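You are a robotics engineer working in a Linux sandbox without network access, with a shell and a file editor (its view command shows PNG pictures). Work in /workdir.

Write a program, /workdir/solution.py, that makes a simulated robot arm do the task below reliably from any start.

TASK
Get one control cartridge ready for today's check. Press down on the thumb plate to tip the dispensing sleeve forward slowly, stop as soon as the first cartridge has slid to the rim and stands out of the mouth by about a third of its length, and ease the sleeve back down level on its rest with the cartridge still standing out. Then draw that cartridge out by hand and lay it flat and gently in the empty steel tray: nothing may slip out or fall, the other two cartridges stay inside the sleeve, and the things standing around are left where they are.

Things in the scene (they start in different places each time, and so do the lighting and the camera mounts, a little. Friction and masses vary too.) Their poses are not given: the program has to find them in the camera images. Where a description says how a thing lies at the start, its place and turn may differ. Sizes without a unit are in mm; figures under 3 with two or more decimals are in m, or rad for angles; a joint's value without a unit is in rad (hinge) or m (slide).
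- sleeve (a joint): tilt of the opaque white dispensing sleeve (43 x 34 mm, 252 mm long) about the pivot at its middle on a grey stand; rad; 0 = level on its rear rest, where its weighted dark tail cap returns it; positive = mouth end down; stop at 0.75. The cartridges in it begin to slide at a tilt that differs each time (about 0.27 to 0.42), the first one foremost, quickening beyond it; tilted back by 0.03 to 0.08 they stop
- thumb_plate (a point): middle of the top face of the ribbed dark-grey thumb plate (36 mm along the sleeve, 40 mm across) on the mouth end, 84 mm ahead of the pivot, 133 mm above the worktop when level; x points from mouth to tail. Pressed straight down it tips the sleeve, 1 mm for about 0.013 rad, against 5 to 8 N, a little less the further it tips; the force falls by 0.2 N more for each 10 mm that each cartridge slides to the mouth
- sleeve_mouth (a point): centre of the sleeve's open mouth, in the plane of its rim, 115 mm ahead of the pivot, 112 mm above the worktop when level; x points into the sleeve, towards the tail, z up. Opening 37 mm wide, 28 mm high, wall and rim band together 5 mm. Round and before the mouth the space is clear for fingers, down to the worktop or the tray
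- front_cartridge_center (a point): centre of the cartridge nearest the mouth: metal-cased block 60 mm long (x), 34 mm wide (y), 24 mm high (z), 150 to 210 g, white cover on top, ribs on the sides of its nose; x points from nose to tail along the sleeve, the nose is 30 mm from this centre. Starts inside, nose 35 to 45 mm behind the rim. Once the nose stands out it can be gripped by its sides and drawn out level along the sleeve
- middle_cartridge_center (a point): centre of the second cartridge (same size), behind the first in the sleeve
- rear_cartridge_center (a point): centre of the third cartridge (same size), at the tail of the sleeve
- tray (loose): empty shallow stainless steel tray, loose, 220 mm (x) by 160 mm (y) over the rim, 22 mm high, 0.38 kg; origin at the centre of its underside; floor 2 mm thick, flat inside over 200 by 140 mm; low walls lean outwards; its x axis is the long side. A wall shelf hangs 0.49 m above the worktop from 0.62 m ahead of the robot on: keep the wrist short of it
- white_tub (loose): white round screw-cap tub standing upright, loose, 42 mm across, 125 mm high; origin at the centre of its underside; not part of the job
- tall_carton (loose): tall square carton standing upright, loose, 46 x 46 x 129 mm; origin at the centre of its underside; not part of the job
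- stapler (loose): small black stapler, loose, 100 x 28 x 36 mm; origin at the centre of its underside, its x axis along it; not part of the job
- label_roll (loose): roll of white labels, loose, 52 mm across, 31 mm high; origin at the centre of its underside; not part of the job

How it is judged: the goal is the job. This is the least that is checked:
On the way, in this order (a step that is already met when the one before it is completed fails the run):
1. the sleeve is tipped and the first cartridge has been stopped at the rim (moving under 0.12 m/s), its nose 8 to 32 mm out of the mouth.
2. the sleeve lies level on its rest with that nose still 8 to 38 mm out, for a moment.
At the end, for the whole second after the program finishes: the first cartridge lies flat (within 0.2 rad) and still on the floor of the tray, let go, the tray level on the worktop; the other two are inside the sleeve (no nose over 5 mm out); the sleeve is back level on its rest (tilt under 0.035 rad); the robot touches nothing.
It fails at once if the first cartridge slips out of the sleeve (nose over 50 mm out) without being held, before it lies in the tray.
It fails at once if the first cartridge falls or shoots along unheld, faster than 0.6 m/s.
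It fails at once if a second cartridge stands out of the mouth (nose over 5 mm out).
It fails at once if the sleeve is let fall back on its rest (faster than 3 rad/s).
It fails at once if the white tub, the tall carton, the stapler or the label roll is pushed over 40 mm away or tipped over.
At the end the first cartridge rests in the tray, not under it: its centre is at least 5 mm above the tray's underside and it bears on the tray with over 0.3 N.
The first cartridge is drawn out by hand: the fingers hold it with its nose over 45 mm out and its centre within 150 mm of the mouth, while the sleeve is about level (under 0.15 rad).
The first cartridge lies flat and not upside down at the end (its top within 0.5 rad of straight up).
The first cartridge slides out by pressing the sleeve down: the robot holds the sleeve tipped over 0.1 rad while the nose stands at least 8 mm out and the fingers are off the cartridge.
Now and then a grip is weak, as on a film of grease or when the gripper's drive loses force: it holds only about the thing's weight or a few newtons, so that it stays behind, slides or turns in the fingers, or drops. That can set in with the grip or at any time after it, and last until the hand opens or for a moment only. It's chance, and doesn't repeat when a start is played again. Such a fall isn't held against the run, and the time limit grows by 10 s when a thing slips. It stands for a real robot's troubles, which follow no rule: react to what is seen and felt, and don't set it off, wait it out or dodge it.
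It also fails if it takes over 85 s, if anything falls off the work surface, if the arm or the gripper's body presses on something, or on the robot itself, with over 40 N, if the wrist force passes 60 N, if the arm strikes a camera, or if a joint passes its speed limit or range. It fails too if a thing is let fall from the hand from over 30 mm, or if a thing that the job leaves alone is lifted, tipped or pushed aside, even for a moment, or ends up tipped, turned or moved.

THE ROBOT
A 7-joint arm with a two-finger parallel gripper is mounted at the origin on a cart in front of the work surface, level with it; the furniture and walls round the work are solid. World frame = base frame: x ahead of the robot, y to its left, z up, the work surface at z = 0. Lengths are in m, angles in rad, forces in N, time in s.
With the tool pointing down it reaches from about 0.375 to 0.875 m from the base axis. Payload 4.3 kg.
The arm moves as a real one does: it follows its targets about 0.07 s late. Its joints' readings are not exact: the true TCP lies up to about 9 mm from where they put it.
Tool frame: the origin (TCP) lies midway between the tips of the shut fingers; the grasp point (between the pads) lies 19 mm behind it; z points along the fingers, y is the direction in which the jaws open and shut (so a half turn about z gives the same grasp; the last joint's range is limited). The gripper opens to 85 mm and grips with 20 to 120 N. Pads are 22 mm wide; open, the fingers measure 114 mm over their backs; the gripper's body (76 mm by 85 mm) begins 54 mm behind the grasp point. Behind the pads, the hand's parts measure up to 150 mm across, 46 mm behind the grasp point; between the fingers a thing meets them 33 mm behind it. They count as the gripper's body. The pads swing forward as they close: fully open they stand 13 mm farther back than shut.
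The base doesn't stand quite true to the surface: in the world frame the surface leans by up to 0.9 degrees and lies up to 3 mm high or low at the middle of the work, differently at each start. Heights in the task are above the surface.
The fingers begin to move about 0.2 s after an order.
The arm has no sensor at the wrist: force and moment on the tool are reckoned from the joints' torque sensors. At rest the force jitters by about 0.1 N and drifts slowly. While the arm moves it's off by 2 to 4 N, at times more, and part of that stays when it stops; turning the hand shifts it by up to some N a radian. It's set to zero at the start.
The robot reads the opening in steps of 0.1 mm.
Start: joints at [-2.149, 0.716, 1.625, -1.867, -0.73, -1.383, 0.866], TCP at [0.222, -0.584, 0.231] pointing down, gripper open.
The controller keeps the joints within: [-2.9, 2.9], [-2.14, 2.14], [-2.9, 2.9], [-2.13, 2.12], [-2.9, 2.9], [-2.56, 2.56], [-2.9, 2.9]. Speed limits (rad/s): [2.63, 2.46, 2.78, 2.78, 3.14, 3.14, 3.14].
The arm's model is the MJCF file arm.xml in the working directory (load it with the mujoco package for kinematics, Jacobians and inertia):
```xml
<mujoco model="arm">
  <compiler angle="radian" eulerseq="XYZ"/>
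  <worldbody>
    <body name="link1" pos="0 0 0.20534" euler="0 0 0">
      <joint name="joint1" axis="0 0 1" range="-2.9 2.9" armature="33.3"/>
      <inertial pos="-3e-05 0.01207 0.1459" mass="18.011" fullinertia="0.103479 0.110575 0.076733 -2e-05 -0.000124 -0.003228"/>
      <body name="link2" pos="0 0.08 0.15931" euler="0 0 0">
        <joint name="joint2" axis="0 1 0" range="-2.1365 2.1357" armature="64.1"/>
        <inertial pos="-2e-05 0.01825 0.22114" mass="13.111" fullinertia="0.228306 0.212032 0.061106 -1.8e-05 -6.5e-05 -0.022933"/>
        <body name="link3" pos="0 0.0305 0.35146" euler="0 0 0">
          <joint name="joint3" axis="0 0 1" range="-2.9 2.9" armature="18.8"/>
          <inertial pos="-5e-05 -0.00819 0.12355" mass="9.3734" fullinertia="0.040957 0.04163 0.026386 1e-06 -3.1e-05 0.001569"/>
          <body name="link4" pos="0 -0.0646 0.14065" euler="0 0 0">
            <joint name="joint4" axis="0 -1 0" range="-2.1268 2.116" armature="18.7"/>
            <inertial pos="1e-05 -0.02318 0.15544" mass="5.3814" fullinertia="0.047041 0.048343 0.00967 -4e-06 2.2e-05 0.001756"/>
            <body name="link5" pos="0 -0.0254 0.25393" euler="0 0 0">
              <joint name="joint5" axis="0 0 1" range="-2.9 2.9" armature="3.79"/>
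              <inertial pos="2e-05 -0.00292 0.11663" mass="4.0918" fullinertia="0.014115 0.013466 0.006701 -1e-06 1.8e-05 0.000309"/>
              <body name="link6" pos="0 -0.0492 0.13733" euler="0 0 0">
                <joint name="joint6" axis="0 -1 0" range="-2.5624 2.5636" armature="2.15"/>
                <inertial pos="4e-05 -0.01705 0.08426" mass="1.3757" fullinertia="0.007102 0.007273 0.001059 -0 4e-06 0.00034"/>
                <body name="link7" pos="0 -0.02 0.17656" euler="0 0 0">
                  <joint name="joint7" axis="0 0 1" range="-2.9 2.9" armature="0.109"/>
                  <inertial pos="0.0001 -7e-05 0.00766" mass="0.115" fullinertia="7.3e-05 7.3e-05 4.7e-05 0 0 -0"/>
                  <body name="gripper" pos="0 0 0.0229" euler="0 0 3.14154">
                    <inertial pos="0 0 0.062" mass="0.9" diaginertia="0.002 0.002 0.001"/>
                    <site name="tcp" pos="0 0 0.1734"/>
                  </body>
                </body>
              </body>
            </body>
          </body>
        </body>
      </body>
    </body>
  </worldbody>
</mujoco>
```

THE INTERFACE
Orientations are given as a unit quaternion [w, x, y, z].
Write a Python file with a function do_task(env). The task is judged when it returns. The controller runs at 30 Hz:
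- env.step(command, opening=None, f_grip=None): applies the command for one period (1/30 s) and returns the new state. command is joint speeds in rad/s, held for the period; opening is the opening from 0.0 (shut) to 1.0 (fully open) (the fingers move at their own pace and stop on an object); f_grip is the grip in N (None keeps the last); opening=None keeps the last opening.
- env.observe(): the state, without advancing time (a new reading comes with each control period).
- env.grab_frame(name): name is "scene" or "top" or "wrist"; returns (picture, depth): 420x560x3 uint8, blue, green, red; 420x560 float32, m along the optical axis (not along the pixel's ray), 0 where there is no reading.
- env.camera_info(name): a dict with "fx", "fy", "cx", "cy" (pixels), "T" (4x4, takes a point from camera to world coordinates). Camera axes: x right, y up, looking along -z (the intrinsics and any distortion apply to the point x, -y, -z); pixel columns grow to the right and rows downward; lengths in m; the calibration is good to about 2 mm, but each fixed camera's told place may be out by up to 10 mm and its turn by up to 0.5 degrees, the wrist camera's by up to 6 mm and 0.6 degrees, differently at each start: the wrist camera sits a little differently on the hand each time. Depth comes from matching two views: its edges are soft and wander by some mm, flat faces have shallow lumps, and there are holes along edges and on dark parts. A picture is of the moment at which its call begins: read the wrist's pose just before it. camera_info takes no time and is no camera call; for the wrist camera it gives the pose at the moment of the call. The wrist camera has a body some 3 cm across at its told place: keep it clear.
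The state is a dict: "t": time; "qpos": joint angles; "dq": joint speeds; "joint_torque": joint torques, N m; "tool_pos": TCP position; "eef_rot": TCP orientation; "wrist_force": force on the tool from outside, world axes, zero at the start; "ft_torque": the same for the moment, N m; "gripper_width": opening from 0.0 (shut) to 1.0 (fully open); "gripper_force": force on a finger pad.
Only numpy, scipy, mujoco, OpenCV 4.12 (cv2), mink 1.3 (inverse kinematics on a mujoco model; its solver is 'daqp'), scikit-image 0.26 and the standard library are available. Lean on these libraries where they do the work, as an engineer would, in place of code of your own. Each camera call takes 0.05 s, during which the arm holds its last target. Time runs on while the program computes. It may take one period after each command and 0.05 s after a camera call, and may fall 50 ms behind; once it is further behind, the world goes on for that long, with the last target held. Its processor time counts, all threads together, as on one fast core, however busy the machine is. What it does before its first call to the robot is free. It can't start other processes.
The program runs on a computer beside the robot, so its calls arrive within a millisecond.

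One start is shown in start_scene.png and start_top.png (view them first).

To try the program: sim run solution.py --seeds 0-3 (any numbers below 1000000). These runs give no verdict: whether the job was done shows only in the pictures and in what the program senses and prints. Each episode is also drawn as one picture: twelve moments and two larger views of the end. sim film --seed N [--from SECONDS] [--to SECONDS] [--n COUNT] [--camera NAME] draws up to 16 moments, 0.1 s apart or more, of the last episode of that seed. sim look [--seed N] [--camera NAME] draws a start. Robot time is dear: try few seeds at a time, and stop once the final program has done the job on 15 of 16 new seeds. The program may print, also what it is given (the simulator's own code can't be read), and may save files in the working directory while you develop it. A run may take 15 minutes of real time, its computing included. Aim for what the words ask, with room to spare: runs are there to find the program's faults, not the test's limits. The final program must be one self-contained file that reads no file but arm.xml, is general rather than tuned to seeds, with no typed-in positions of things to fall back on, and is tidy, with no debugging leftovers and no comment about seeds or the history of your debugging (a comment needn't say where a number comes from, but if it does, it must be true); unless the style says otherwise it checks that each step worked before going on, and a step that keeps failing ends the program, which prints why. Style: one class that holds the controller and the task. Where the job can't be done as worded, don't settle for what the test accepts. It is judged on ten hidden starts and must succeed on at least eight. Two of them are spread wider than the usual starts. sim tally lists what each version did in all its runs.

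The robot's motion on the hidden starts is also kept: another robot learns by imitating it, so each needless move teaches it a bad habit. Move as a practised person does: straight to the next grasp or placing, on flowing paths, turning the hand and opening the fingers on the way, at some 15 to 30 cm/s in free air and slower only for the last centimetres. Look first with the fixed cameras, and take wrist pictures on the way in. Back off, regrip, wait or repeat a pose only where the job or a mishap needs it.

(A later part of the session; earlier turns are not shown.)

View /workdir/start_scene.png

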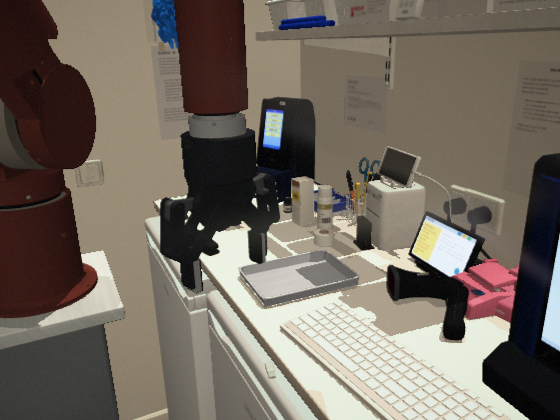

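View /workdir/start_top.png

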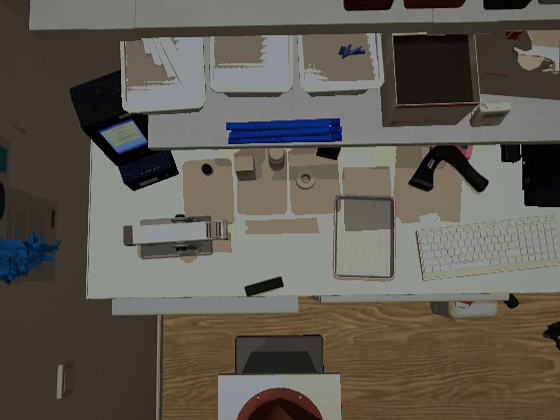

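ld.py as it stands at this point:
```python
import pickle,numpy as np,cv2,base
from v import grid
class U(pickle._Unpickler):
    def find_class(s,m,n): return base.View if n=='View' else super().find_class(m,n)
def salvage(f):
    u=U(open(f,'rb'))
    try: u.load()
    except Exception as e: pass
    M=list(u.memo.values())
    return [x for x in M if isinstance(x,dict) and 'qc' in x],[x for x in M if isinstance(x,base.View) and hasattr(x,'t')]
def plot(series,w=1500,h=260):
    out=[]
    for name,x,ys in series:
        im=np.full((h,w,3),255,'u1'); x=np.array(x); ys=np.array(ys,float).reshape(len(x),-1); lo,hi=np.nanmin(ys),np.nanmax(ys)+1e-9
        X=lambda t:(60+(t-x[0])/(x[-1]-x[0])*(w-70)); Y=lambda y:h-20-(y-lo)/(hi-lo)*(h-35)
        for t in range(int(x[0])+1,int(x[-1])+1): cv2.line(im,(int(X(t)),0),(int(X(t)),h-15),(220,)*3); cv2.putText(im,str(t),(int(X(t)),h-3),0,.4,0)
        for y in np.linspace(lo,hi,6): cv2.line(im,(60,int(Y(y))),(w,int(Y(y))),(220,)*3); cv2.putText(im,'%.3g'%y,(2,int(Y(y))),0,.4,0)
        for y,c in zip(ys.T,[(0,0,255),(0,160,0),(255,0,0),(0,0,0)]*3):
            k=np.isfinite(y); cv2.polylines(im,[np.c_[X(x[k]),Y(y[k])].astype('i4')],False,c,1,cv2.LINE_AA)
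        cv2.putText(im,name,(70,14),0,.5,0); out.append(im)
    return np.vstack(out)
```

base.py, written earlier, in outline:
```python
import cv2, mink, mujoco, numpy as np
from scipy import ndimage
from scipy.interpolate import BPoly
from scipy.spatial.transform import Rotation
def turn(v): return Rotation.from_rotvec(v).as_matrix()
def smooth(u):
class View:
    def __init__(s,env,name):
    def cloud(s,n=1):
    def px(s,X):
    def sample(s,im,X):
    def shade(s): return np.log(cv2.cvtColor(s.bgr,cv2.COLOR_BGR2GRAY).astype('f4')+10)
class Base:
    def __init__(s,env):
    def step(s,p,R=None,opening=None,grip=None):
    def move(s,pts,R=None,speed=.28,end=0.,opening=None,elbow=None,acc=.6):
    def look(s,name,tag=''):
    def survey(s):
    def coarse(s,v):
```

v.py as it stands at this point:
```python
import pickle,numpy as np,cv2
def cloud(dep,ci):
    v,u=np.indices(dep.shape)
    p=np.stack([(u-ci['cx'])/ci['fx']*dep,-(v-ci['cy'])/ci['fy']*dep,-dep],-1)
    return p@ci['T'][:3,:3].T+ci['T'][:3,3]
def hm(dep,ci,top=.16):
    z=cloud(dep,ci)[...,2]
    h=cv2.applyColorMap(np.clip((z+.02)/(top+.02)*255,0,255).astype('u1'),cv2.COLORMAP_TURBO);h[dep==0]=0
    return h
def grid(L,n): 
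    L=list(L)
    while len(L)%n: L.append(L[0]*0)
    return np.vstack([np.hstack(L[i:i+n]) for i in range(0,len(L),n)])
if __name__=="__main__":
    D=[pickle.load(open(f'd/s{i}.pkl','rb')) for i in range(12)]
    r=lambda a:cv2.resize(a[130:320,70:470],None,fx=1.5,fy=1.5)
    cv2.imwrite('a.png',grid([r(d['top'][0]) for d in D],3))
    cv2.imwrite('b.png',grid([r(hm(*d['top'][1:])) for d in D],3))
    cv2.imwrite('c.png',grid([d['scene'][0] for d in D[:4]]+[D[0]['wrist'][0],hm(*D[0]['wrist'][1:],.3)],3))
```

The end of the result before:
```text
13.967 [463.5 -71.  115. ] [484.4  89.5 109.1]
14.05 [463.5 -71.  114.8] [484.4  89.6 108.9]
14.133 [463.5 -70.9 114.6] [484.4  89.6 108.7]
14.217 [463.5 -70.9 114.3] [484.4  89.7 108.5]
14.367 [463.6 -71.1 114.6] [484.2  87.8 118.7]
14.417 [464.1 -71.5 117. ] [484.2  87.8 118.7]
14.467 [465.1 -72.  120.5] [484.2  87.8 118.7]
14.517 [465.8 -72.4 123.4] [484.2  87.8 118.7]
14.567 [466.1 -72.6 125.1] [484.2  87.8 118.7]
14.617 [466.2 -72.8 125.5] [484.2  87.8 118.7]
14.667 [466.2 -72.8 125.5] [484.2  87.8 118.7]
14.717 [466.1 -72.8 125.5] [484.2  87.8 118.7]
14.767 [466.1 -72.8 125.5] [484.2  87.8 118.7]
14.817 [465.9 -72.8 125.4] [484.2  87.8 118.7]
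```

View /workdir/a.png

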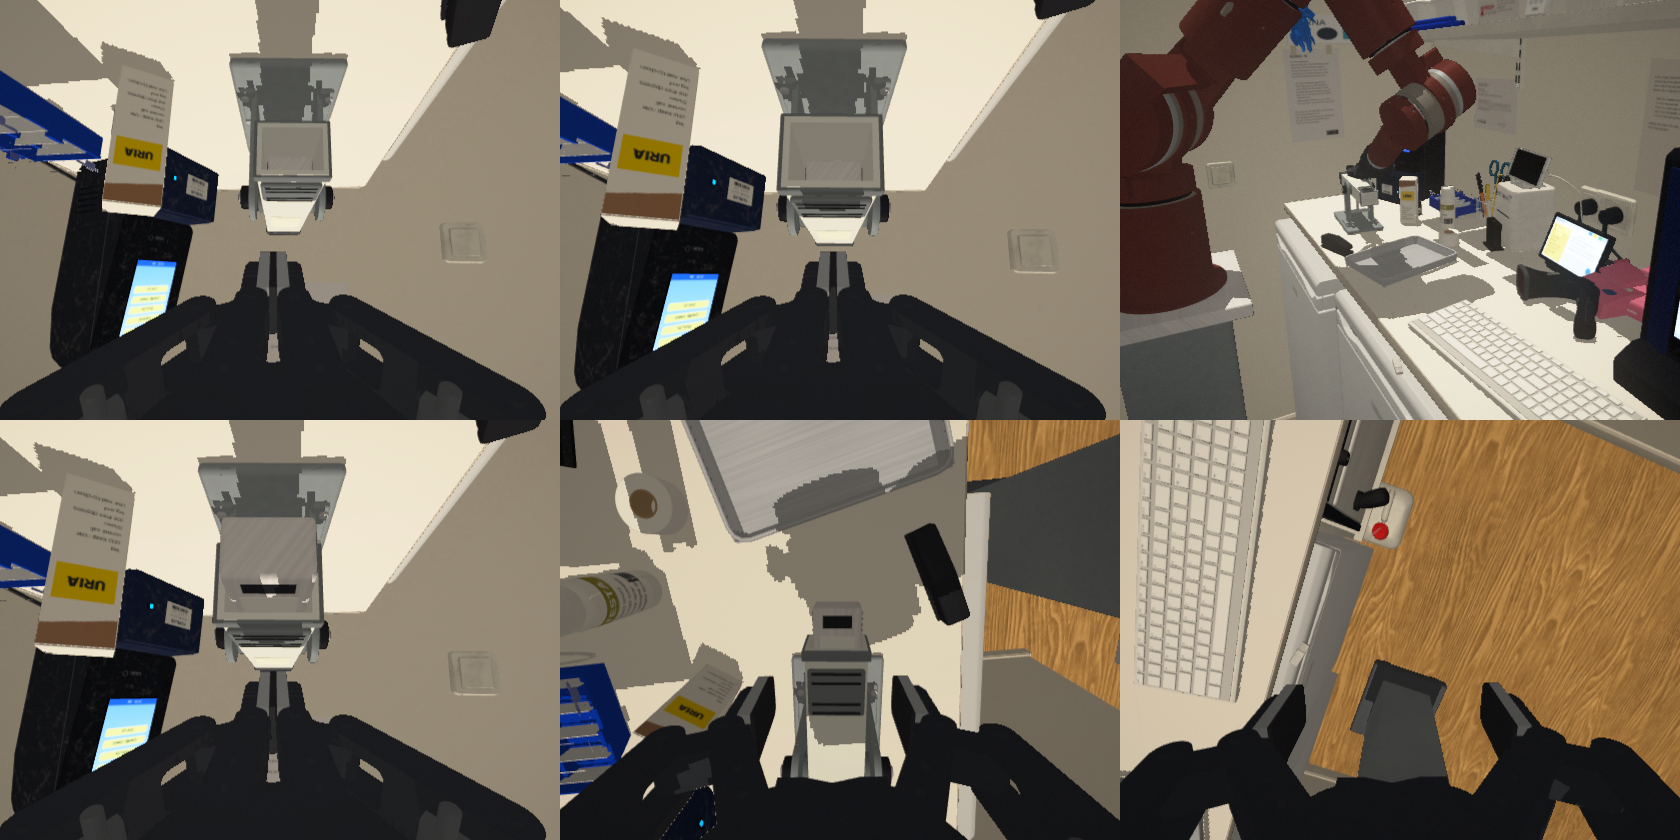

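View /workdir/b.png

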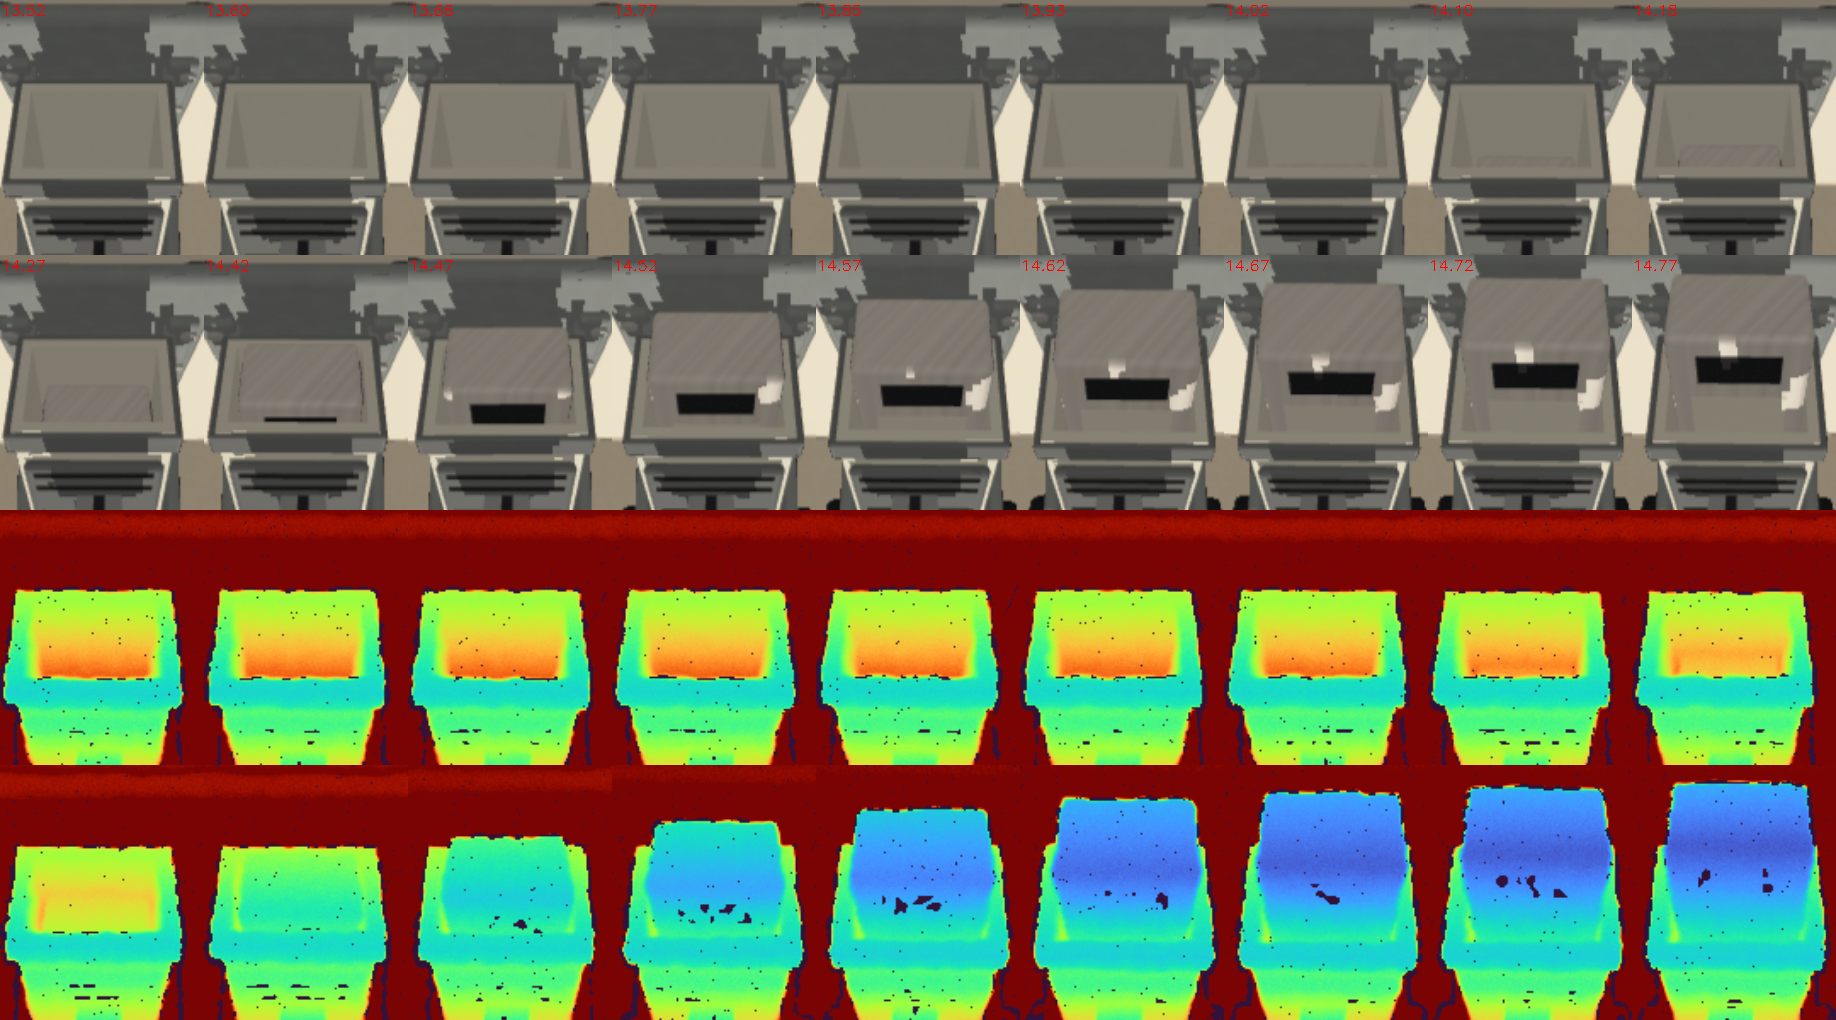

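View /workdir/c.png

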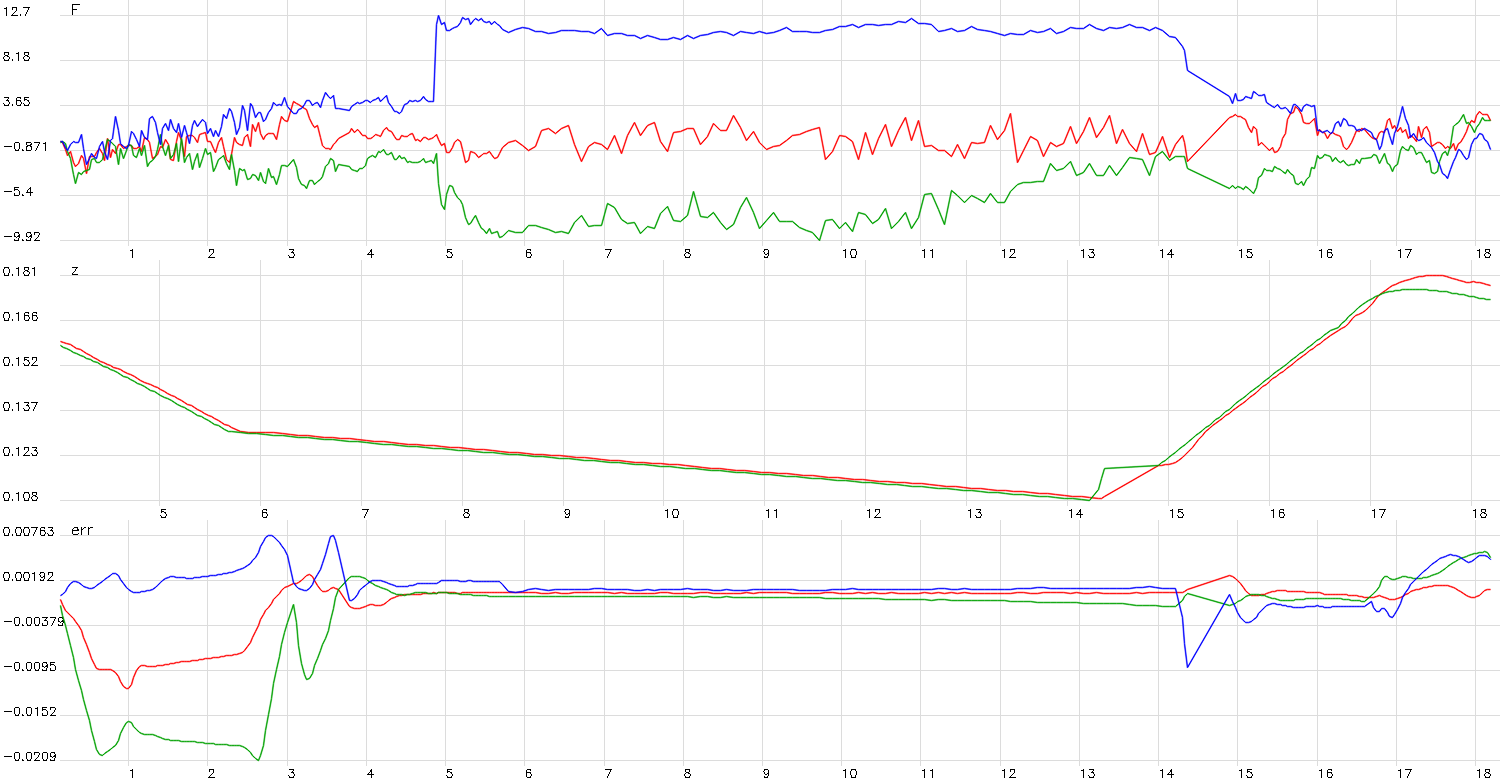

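```bash
cd /workdir; python - <<'E'
from ld import *
from base import turn
np.set_printoptions(precision=3,suppress=True,linewidth=200)
D=U(open('d/f13736.pkl','rb')).load();L,V,o,F=D['log'],D['views'],D['o'],D['F']
def cl(v):
    r,u=np.indices(v.depth.shape);d=np.where(v.depth>0,v.depth,np.nan);k=v.k
    return np.stack([(u-k['cx'])/k['fx']*d,(k['cy']-r)/k['fy']*d,-d],-1)@v.R.T+v.p
im=np.full((1000,1600,3),255,'u1')
for i,c in zip((2,3,40,-18,-13,-3,-1),[(0,0,255),(0,150,0),(255,0,0),(0,0,0),(200,0,200),(0,150,200),(200,200,0)]):
    P=((cl(V[i])-o)@F).reshape(-1,3);P=P[abs(P[:,1])<.008]
    for p in P: cv2.circle(im,(int(p[0]*1e4),int(300-p[2]*1e4)),1,c,-1)
for x in range(0,16): cv2.line(im,(x*100,0),(x*100,1000),(200,)*3);cv2.putText(im,str(x*10),(x*100,990),0,.5,0)
for x in range(0,10): cv2.line(im,(0,x*100),(1600,x*100),(200,)*3);cv2.putText(im,str(30-x*10),(0,x*100),0,.5,0)
cv2.imwrite('a.png',im)
for v in V[-22:-1]:
    P=((cl(v)-o)@F).reshape(-1,3);P=P[abs(P[:,1])<.010]
    r=np.hypot(P[:,0],P[:,2]);an=np.arctan2(P[:,2],P[:,0]);k=(r>.111)&(r<.115)&(an<.25)&(an>-.6)
    th=np.arcsin(.019/.113)-np.percentile(an[k],85);Q=P@turn([0,th,0]);k=(Q[:,2]>-.0115)&(Q[:,2]<.008)&(Q[:,0]>.06)&(Q[:,0]<.16)
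    print(round(v.t-.05,3),th.round(3),k.sum(),np.percentile(Q[k,0],[25,50,75])*1e3-115 if k.sum() else 0)
g=lambda k:np.array([l[k] for l in L]); t=g('t')
k=(t>14.1)&(t<14.4);print(np.c_[t,(g('qc')-g('qc')[k][0])*1e3,g('dq')][k])
k=(t<.6)|((t>2.9)&(t<3.5));print(np.c_[t[1:],np.diff(g('qc'),axis=0)*30,g('dq')[1:]][k[1:]])
print(abs(np.diff(g('dq'),axis=0)/np.diff(t)[:,None]).max(0)); print(((g('qc')-g('qpos'))*1e3)[150:280:12])
E
```

View /workdir/a.png

```text
13.467 0.174 1979 [-19.231 -12.253  -2.373]
13.55 0.176 1996 [-19.174 -12.226  -2.05 ]
13.633 0.177 1979 [-19.188 -12.254  -2.548]
13.717 0.179 1958 [-19.053 -12.267  -2.419]
13.8 0.181 2030 [-19.034 -12.252  -2.022]
13.883 0.182 2021 [-19.262 -12.229  -2.487]
13.967 0.185 1992 [-18.949 -12.255  -2.037]
14.05 0.187 1963 [-18.988 -12.142  -2.342]
14.133 0.185 2037 [-19.027 -12.319  -2.319]
14.217 0.191 1956 [-19.031 -12.21   -2.391]
14.367 0.189 2036 [-18.788 -12.162  -1.714]
14.417 0.169 2029 [-18.603 -12.038  -1.726]
14.467 0.143 2041 [-16.49  -11.413  -1.554]
14.517 0.117 2138 [-13.945  -6.924  -1.14 ]
14.567 0.103 2260 [-13.416  -5.243  -0.375]
14.617 0.098 2198 [-13.241  -5.408  -0.559]
14.667 0.101 2259 [-13.158  -4.531  -0.15 ]
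14.717 0.101 2233 [-13.042  -4.232  -0.244]
14.767 0.099 2173 [-13.089  -4.726  -0.407]
14.817 0.102 2221 [-12.958  -3.977  -0.193]
16.6 -0.008 3028 [27.042 27.435 27.817]
[[ 14.133   0.      0.      0.      0.      0.      0.      0.      0.      0.005   0.001  -0.      0.003   0.004  -0.002]
 [ 14.217   0.075   0.42    0.      0.053   0.159   0.214  -0.314  -0.      0.005   0.      0.      0.      0.003  -0.003]
 [ 14.3    -0.999  -6.341  -0.037  -0.846  -2.268  -3.176   4.71   -0.      0.002  -0.     -0.001  -0.      0.002  -0.   ]
 [ 14.333  -1.873 -13.179  -0.036  -1.794  -4.499  -6.496   9.802  -0.001  -0.011  -0.     -0.002  -0.      0.001   0.001]
 [ 14.367  -2.52  -20.084  -0.034  -2.812  -6.52   -9.741  14.93   -0.     -0.062  -0.     -0.     -0.     -0.002   0.142]]
[[ 0.167  0.038 -0.087 -0.056 -0.033  0.107  0.064  0.012  0.    -0.017  0.     0.    -0.    -0.001 -0.   ]
 [ 0.2    0.062 -0.09  -0.093  0.     0.132  0.051 -0.01  -0.001 -0.043  0.001  0.     0.024  0.002 -0.   ]
 [ 0.233  0.085 -0.092 -0.129  0.033  0.155  0.038 -0.032  0.011 -0.068 -0.012 -0.     0.082  0.035  0.001]
 [ 0.267  0.111 -0.169 -0.163 -0.015  0.242  0.101 -0.01   0.035 -0.094 -0.05  -0.     0.15   0.066  0.   ]
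 [ 0.3    0.136 -0.207 -0.198 -0.023  0.296  0.126 -0.011  0.067 -0.126 -0.105 -0.     0.218  0.095 -0.   ]
 [ 0.333  0.163 -0.256 -0.231 -0.045  0.36   0.161 -0.005  0.104 -0.166 -0.166 -0.001  0.285  0.124 -0.   ]
 [ 0.367  0.191 -0.284 -0.264 -0.046  0.405  0.174 -0.01   0.141 -0.212 -0.226 -0.015  0.346  0.152 -0.001]
 [ 0.4    0.219 -0.315 -0.295 -0.053  0.453  0.192 -0.011  0.174 -0.257 -0.274 -0.032  0.391  0.171  0.   ]
 [ 0.433  0.249 -0.344 -0.326 -0.062  0.501  0.208 -0.013  0.205 -0.3   -0.307 -0.048  0.43   0.184  0.   ]
 [ 0.467  0.28  -0.37  -0.356 -0.07   0.545  0.221 -0.014  0.234 -0.336 -0.334 -0.06   0.47   0.196 -0.   ]
 [ 0.5    0.312 -0.392 -0.385 -0.076  0.587  0.23  -0.016  0.263 -0.368 -0.355 -0.07   0.512  0.21   0.   ]
 [ 0.533  0.347 -0.412 -0.413 -0.083  0.628  0.238 -0.017  0.292 -0.394 -0.375 -0.078  0.556  0.223 -0.006]
 [ 0.567  0.383 -0.43  -0.44  -0.091  0.666  0.244 -0.017  0.324 -0.418 -0.396 -0.083  0.6    0.234 -0.026]
 [ 2.933  0.177  0.109 -0.095 -0.054  0.197  0.06  -0.112  0.261  0.16  -0.154 -0.059  0.284  0.052 -0.141]
 [ 2.967  0.132  0.08  -0.058 -0.051  0.143  0.066 -0.088  0.208  0.14  -0.118 -0.055  0.23   0.056 -0.131]
 [ 3.     0.088  0.048 -0.02  -0.047  0.088  0.071 -0.058  0.156  0.12  -0.08  -0.055  0.173  0.066 -0.105]
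 [ 3.083  0.085 -0.034 -0.001 -0.118  0.076  0.088 -0.042  0.022  0.048 -0.    -0.04   0.024  0.043 -0.024]
 [ 3.117  0.109 -0.041  0.    -0.149  0.098  0.114 -0.054 -0.003  0.011 -0.001 -0.047  0.003  0.039 -0.039]
 [ 3.15   0.124 -0.042  0.    -0.168  0.113  0.13  -0.064  0.006 -0.005 -0.001 -0.074  0.026  0.068 -0.055]
 [ 3.183  0.125 -0.037  0.    -0.166  0.115  0.132 -0.068  0.033 -0.018  0.    -0.114  0.072  0.109 -0.06 ]
 [ 3.217  0.125 -0.031  0.    -0.164  0.116  0.133 -0.072  0.066 -0.028 -0.    -0.156  0.118  0.142 -0.066]
 [ 3.25   0.125 -0.024  0.    -0.161  0.118  0.135 -0.076  0.098 -0.036  0.    -0.188  0.146  0.155 -0.072]
 [ 3.283  0.124 -0.016  0.    -0.158  0.119  0.137 -0.082  0.126 -0.041  0.001 -0.205  0.153  0.15  -0.076]
 [ 3.317  0.124 -0.007  0.    -0.155  0.12   0.139 -0.088  0.144 -0.039  0.    -0.209  0.143  0.14  -0.081]
 [ 3.35   0.122  0.004  0.    -0.151  0.121  0.141 -0.095  0.154 -0.033  0.001 -0.202  0.129  0.132 -0.086]
 [ 3.383  0.119  0.018  0.    -0.145  0.122  0.144 -0.104  0.159 -0.023  0.    -0.184  0.117  0.132 -0.093]
 [ 3.417  0.115  0.036  0.    -0.137  0.121  0.146 -0.115  0.156 -0.009 -0.001 -0.165  0.113  0.137 -0.101]
 [ 3.45   0.108  0.058  0.    -0.125  0.119  0.147 -0.127  0.149  0.001  0.    -0.146  0.113  0.143 -0.111]
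 [ 3.483  0.095  0.086  0.    -0.108  0.113  0.147 -0.141  0.139  0.006  0.001 -0.125  0.116  0.15  -0.122]]
[1.764 2.199 1.854 1.262 3.261 3.731 4.217]
[[ 0.115  3.171 -0.394 -0.013  0.272  1.843 -1.793]
 [ 0.452  3.14  -0.383 -0.081  0.65   1.666 -1.763]
 [ 0.503  1.169 -0.39  -0.176  0.075  0.609 -0.305]
 [ 0.51   1.163 -0.38  -0.02   0.098  0.471 -0.268]
 [ 0.642  1.142 -0.387 -0.127  0.362  0.468 -0.27 ]
 [ 0.899  1.131 -0.38  -0.043  0.212  0.51  -0.281]
 [ 1.281  1.091 -0.387 -0.178  0.233  0.832 -0.339]
 [ 1.785  1.051 -0.412 -0.182  0.389  1.103 -0.296]
 [ 2.424  1.028 -0.434 -0.254  0.399  1.464 -0.341]
 [ 3.185  1.046 -0.431  0.124  0.12   1.457 -0.322]
 [ 0.853 -1.042 -0.427 -3.332 -1.425 -2.217  2.426]]
```

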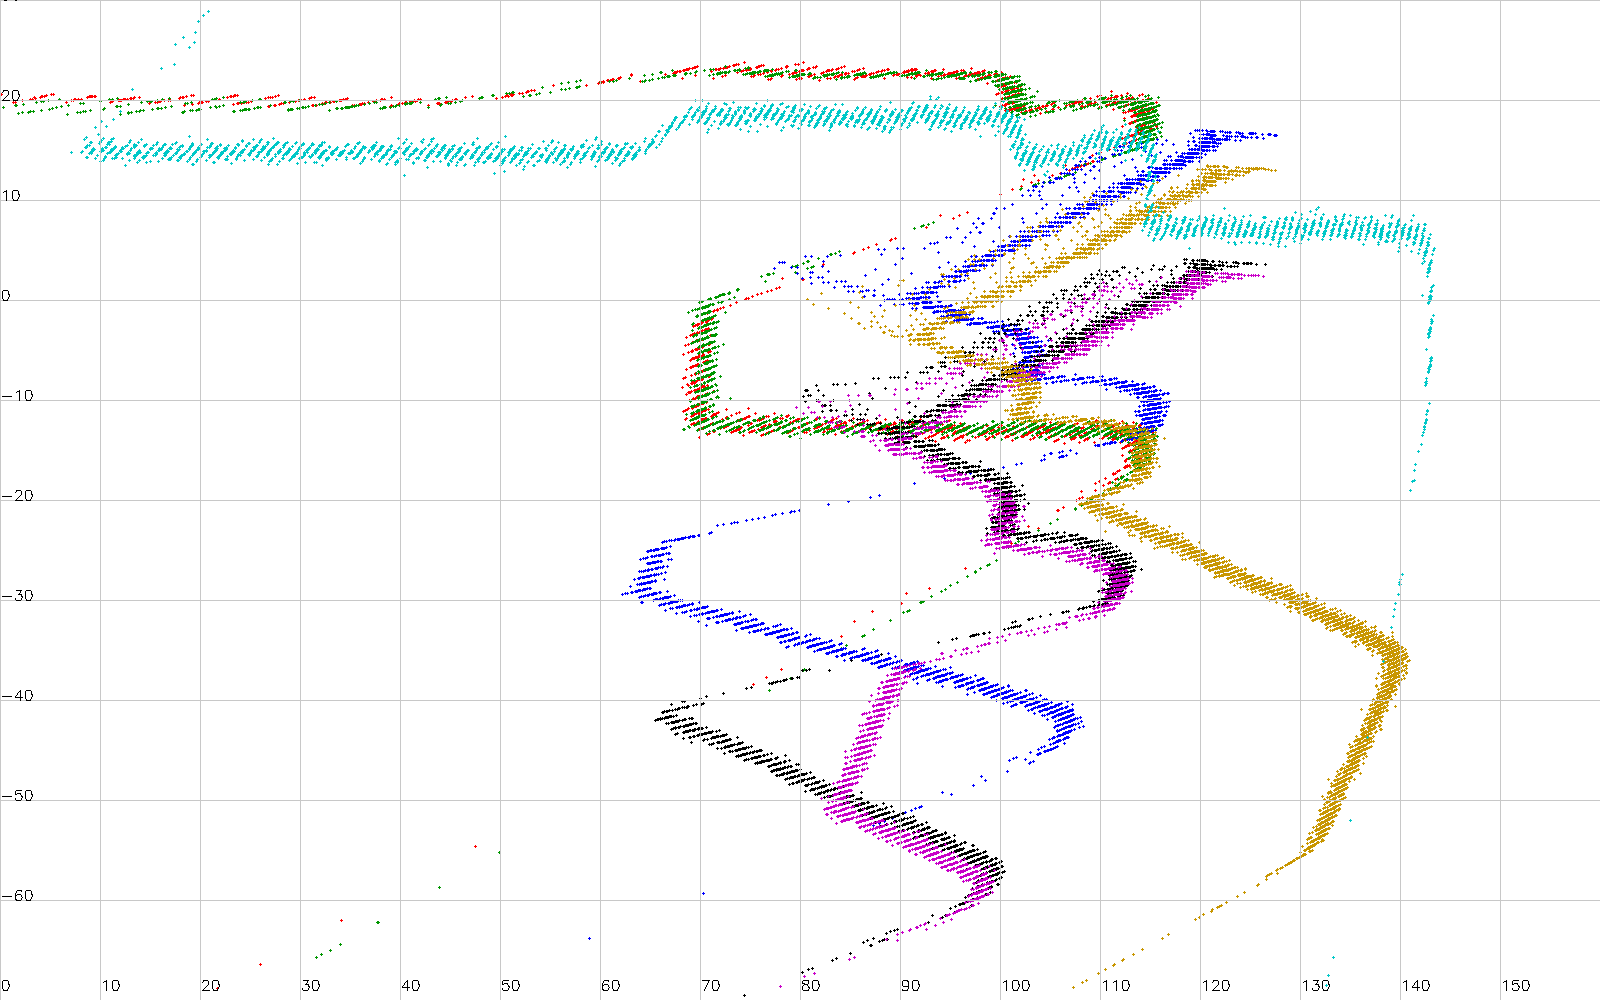

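```bash
cd /workdir; python - <<'E'
from ld import *
from base import turn
np.set_printoptions(precision=3,suppress=True,linewidth=200)
D=U(open('d/f13736.pkl','rb')).load();L,V,o,F=D['log'],D['views'],D['o'],D['F']
def cl(v):
    r,u=np.indices(v.depth.shape);d=np.where(v.depth>0,v.depth,np.nan);k=v.k
    return np.stack([(u-k['cx'])/k['fx']*d,(k['cy']-r)/k['fy']*d,-d],-1)@v.R.T+v.p
th=.24;o=o+[0,0,.001]
for i,v in enumerate(V[5:-2]):
    P=((cl(v)-o)@F).reshape(-1,3);P=P[abs(P[:,1])<.010]
    for _ in range(4):
        Q=P@turn([0,th,0]);k=(Q[:,0]>.108)&(Q[:,0]<.113)&(abs(Q[:,2]-.021)<.009); th-=(np.median(Q[k,2])-.019)/.11
    rim=np.median(Q[(abs(Q[:,2]-.016)<.0015)&(Q[:,0]>.11),0]);fl=np.median(Q[(abs(Q[:,0]-.105)<.005)&(Q[:,2]<-.008)&(Q[:,2]>-.02),2])
    k=(Q[:,2]>-.0115)&(Q[:,2]<.005)&(Q[:,0]>.06)&(Q[:,0]<.16)
    if i%8==0 or v.t>13.6: print(round(v.t-.05,3),round(v.th,3),th.round(3),(rim*1e3).round(1),(fl*1e3).round(1),k.sum(),np.percentile(Q[k,0],[25,50,75])*1e3-115 if k.sum() else 0,v.st['wrist_force'][2].round(2))
E
```

```text
5.717 0.229 0.162 114.6 -13.7 530 [-44.732 -44.298 -43.787] 11.23
6.383 0.249 0.189 114.5 -13.6 454 [-44.835 -44.389 -43.795] 10.96
7.05 0.269 0.209 114.5 -13.8 403 [-44.868 -44.397 -43.753] 10.61
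7.717 0.289 0.229 114.4 -13.7 333 [-44.894 -44.357 -43.669] 10.28
8.383 0.309 0.248 114.5 -13.7 262 [-44.986 -44.456 -43.575] 10.98
9.05 0.329 0.265 114.5 -13.8 197 [-45.027 -44.46  -43.521] 10.8
9.717 0.349 0.286 114.5 -13.7 129 [-44.687 -44.089 -40.181] 10.93
10.383 0.369 0.306 114.3 -13.7 81 [-44.065 -42.788 -35.152] 11.73
11.05 0.389 0.325 114.3 -13.8 52 [-40.673 -35.003 -30.765] 11.88
11.717 0.409 0.344 114.3 -13.8 49 [-34.75  -31.946 -26.612] 11.21
12.383 0.429 0.361 114.1 -13.8 31 [-36.64  -32.257 -30.581] 11.17
13.05 0.449 0.379 114.3 -14.1 40 [-34.803 -29.313 -22.687] 11.35
13.633 0.467 0.398 114.2 -13.8 44 [-33.882 -28.473 -24.397] 11.72
13.717 0.469 0.4 114.2 -13.8 36 [-34.711 -32.813 -25.066] 11.49
13.8 0.472 0.401 114.3 -14.0 45 [-32.662 -28.263 -26.234] 11.44
13.883 0.474 0.403 114.2 -13.9 57 [-32.06  -28.783 -23.13 ] 11.14
13.967 0.477 0.406 114.1 -13.9 65 [-32.079 -26.357 -18.858] 11.45
14.05 0.479 0.41 114.1 -13.9 169 [-31.802 -31.193 -29.009] 11.14
14.133 0.482 0.412 114.2 -13.9 385 [-25.642 -25.187 -24.634] 10.58
14.217 0.484 0.415 114.1 -13.8 730 [-17.773 -17.443 -17.05 ] 10.47
14.367 0.364 0.412 114.2 nan 1053 [1.387 1.68  2.022] 7.08
14.417 0.364 0.387 114.3 nan 1133 [7.99  8.315 8.65 ] 7.08
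14.467 0.364 0.39 121.2 nan 884 [14.016 14.408 14.764] 7.08
14.517 0.364 0.367 122.5 nan 1091 [19.172 19.529 19.893] 7.08
14.567 0.364 0.349 127.0 nan 1109 [22.945 23.315 23.637] 7.08
14.617 0.364 0.341 127.5 nan 1089 [24.987 25.34  25.645] 7.08
14.667 0.364 0.341 118.1 nan 1153 [25.607 25.949 26.293] 7.08
14.717 0.364 0.343 111.9 nan 1297 [26.296 26.773 27.202] 7.08
14.767 0.364 0.339 117.6 nan 1149 [26.973 27.416 27.798] 7.08
14.817 0.364 0.343 111.8 nan 1315 [27.681 28.173 28.676] 7.08
numpy/_core/fromnumeric.py:3860: RuntimeWarning: Mean of empty slice.
  return _methods._mean(a, axis=axis, dtype=dtype,
numpy/_core/_methods.py:144: RuntimeWarning: invalid value encountered in scalar divide
  ret = ret.dtype.type(ret / rcount)
```

```bash
cd /workdir; python - <<'E'
import pickle,numpy as np,mujoco,e2
np.set_printoptions(precision=3,suppress=True,linewidth=200)
d=pickle.load(open('d/s3.pkl','rb'));m=mujoco.MjModel.from_xml_path('arm.xml');dd=mujoco.MjData(m)
class E:
    q=d['s']['qpos'].copy();t=.1
    def observe(s):return dict(d['s'],qpos=s.q.copy(),t=s.t)
    def camera_info(s,n):return d[n][2]
    def grab_frame(s,n):return d[n][:2]
    def step(s,v,*a):
        s.q+=v/30;s.t+=1/30;dd.qpos=s.q;mujoco.mj_kinematics(m,dd)
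        if s.t>1.3:print(round(s.t,2),s.q,dd.xpos[4],dd.xpos[5],dd.xpos[6],dd.xmat[6].reshape(3,3)[:,1],dd.site_xpos[0])
        if s.t>1.7: raise SystemExit
        return s.observe()
e2.do_task(E())
E
python - <<'E'
import pickle,numpy as np,cv2,time
from base import *
from v import grid
from scipy.optimize import least_squares
np.set_printoptions(precision=2,suppress=True,linewidth=200)
class E:
    def camera_info(s,n):return d[n][2]
    def grab_frame(s,n):return d[n][:2]
ims=[]
for i in range(12):
    d=pickle.load(open(f'd/s{i}.pkl','rb'));v=View(E(),'wrist');R=Rotation.from_quat(d['s']['eef_rot'],scalar_first=True).as_matrix();p=d['s']['tool_pos']
    t0=time.process_time()
    out=np.array([[.011,.0495,-.013],[.011,.0425,-.013],[-.011,.0425,-.013],[-.011,.0425,-.033]]);nn=np.array([[1,0,0],[0,-1,0],[0,-1,0]])
    X=np.vstack([a+np.linspace(.15,.85,6)[:,None]*(b-a) for a,b in zip(out,out[1:])]);N=np.repeat(nn,6,0)*.0005
    X=np.vstack([X,X*[1,-1,1]]);N=np.vstack([N,N*[1,-1,1]]);sh=v.shade();best=np.zeros(3)
    for span,w in((.009,2.5),(.002,1)):
        g=np.linspace(-span,span,13);G=best+np.stack(np.meshgrid(g,g,g),-1).reshape(-1,1,3)
        sc=np.tanh(v.sample(sh,p+(X+G+w*N)@R.T)-v.sample(sh,p+(X+G-w*N)@R.T)).mean(1);best=G[sc.argmax(),0]
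    P=(v.cloud().reshape(-1,3)-p)@R-best;k=(abs(abs(P[:,1])-.047)<.002)&(abs(P[:,2]+.03)<.012)&(abs(P[:,0]-.011)<.005)
    print(i,best*1e3,sc.max(),time.process_time()-t0,np.median(P[k,0]))
    im=cv2.resize(v.bgr,None,fx=3,fy=3)
    for a,b in zip(*v.px(p+(X+best)@R.T)):cv2.circle(im,(int(a*3+1),int(b*3+1)),2,(0,0,255),-1)
    ims.append(np.hstack([im[720:1020,390:630],im[720:1020,1020:1260]]))
cv2.imwrite('c.png',grid(ims,3))
E
```

View /workdir/c.png

View /workdir/pics/film_16_3.png

```text
1.3 [-1.201  0.838  0.64  -1.143 -0.011 -1.767  0.736] [ 0.196 -0.344  0.665] [ 0.383 -0.5    0.587] [ 0.462 -0.607  0.529] [0.604 0.668 0.434] [ 0.414 -0.396  0.224]
1.33 [-1.171  0.855  0.602 -1.114  0.021 -1.786  0.734] [ 0.207 -0.342  0.66 ] [ 0.391 -0.5    0.581] [ 0.469 -0.608  0.522] [0.613 0.653 0.446] [ 0.421 -0.389  0.224]
1.37 [-1.141  0.872  0.565 -1.085  0.055 -1.805  0.731] [ 0.217 -0.339  0.655] [ 0.399 -0.5    0.576] [ 0.476 -0.609  0.516] [0.621 0.637 0.457] [ 0.427 -0.382  0.223]
1.4 [-1.113  0.889  0.528 -1.056  0.088 -1.824  0.729] [ 0.227 -0.337  0.65 ] [ 0.407 -0.5    0.57 ] [ 0.482 -0.609  0.51 ] [0.628 0.622 0.467] [ 0.433 -0.376  0.222]
1.43 [-1.086  0.906  0.492 -1.029  0.123 -1.842  0.728] [ 0.237 -0.334  0.644] [ 0.415 -0.499  0.564] [ 0.488 -0.609  0.503] [0.635 0.607 0.478] [ 0.439 -0.368  0.221]
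1.47 [-1.059  0.924  0.457 -1.004  0.158 -1.86   0.727] [ 0.246 -0.332  0.639] [ 0.422 -0.498  0.559] [ 0.495 -0.608  0.496] [0.641 0.592 0.488] [ 0.445 -0.361  0.221]
1.5 [-1.034  0.941  0.422 -0.979  0.193 -1.877  0.727] [ 0.256 -0.329  0.633] [ 0.43  -0.497  0.553] [ 0.501 -0.608  0.489] [0.647 0.578 0.497] [ 0.451 -0.354  0.22 ]
1.53 [-1.01   0.958  0.388 -0.956  0.228 -1.893  0.727] [ 0.265 -0.326  0.628] [ 0.437 -0.496  0.547] [ 0.507 -0.607  0.482] [0.652 0.564 0.507] [ 0.457 -0.347  0.219]
1.57 [-0.987  0.975  0.355 -0.935  0.264 -1.908  0.727] [ 0.273 -0.323  0.622] [ 0.444 -0.495  0.541] [ 0.513 -0.605  0.475] [0.657 0.55  0.516] [ 0.462 -0.34   0.218]
1.6 [-0.964  0.992  0.323 -0.915  0.299 -1.923  0.728] [ 0.282 -0.32   0.617] [ 0.45  -0.493  0.535] [ 0.518 -0.604  0.468] [0.662 0.536 0.524] [ 0.468 -0.333  0.216]
1.63 [-0.943  1.008  0.292 -0.898  0.334 -1.936  0.73 ] [ 0.29  -0.316  0.611] [ 0.457 -0.491  0.529] [ 0.524 -0.601  0.461] [0.666 0.523 0.532] [ 0.473 -0.325  0.215]
1.67 [-0.923  1.024  0.262 -0.882  0.369 -1.947  0.731] [ 0.297 -0.313  0.606] [ 0.463 -0.489  0.523] [ 0.529 -0.599  0.454] [0.669 0.51  0.54 ] [ 0.479 -0.318  0.214]
1.7 [-0.904  1.039  0.233 -0.868  0.403 -1.958  0.733] [ 0.304 -0.31   0.601] [ 0.469 -0.486  0.517] [ 0.534 -0.596  0.447] [0.673 0.498 0.547] [ 0.484 -0.31   0.212]
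0 [-2.    2.67 -4.67] 0.5774352 0.03620428600000003 0.010409940894268615
1 [-1.33 -3.   -3.83] 0.5559022 0.11240582199999993 0.010579510318605614
2 [-4.83  1.83 -2.33] 0.61230785 0.09515171500000008 0.011939690634653253
3 [ 0.67  1.17 -6.67] 0.6037785 0.09199950300000004 0.011250807306760362
4 [1.17 0.83 1.  ] 0.54181963 0.07960630200000018 0.01177544169839593
5 [ 3.83  2.5  -0.83] 0.6384672 0.10754707100000016 0.01184711995036462
6 [ 1.    2.67 -7.33] 0.6053035 0.07991204200000013 0.010540697112589356
7 [-0.33 -0.83 -5.17] 0.63852763 0.08002286199999986 0.011500754234788144
8 [-0.17 -1.17 -3.83] 0.6084784 0.09434505600000032 0.010447535281131718
9 [ 1.    3.33 -4.33] 0.4578956 0.11121800399999993 0.010542915077536824
10 [-2.5 -3.   0. ] 0.5920148 0.08036795800000007 0.010533579488734904
11 [-3.5   2.67 -1.  ] 0.5651567 0.09486128900000024 0.010217744223573001
```

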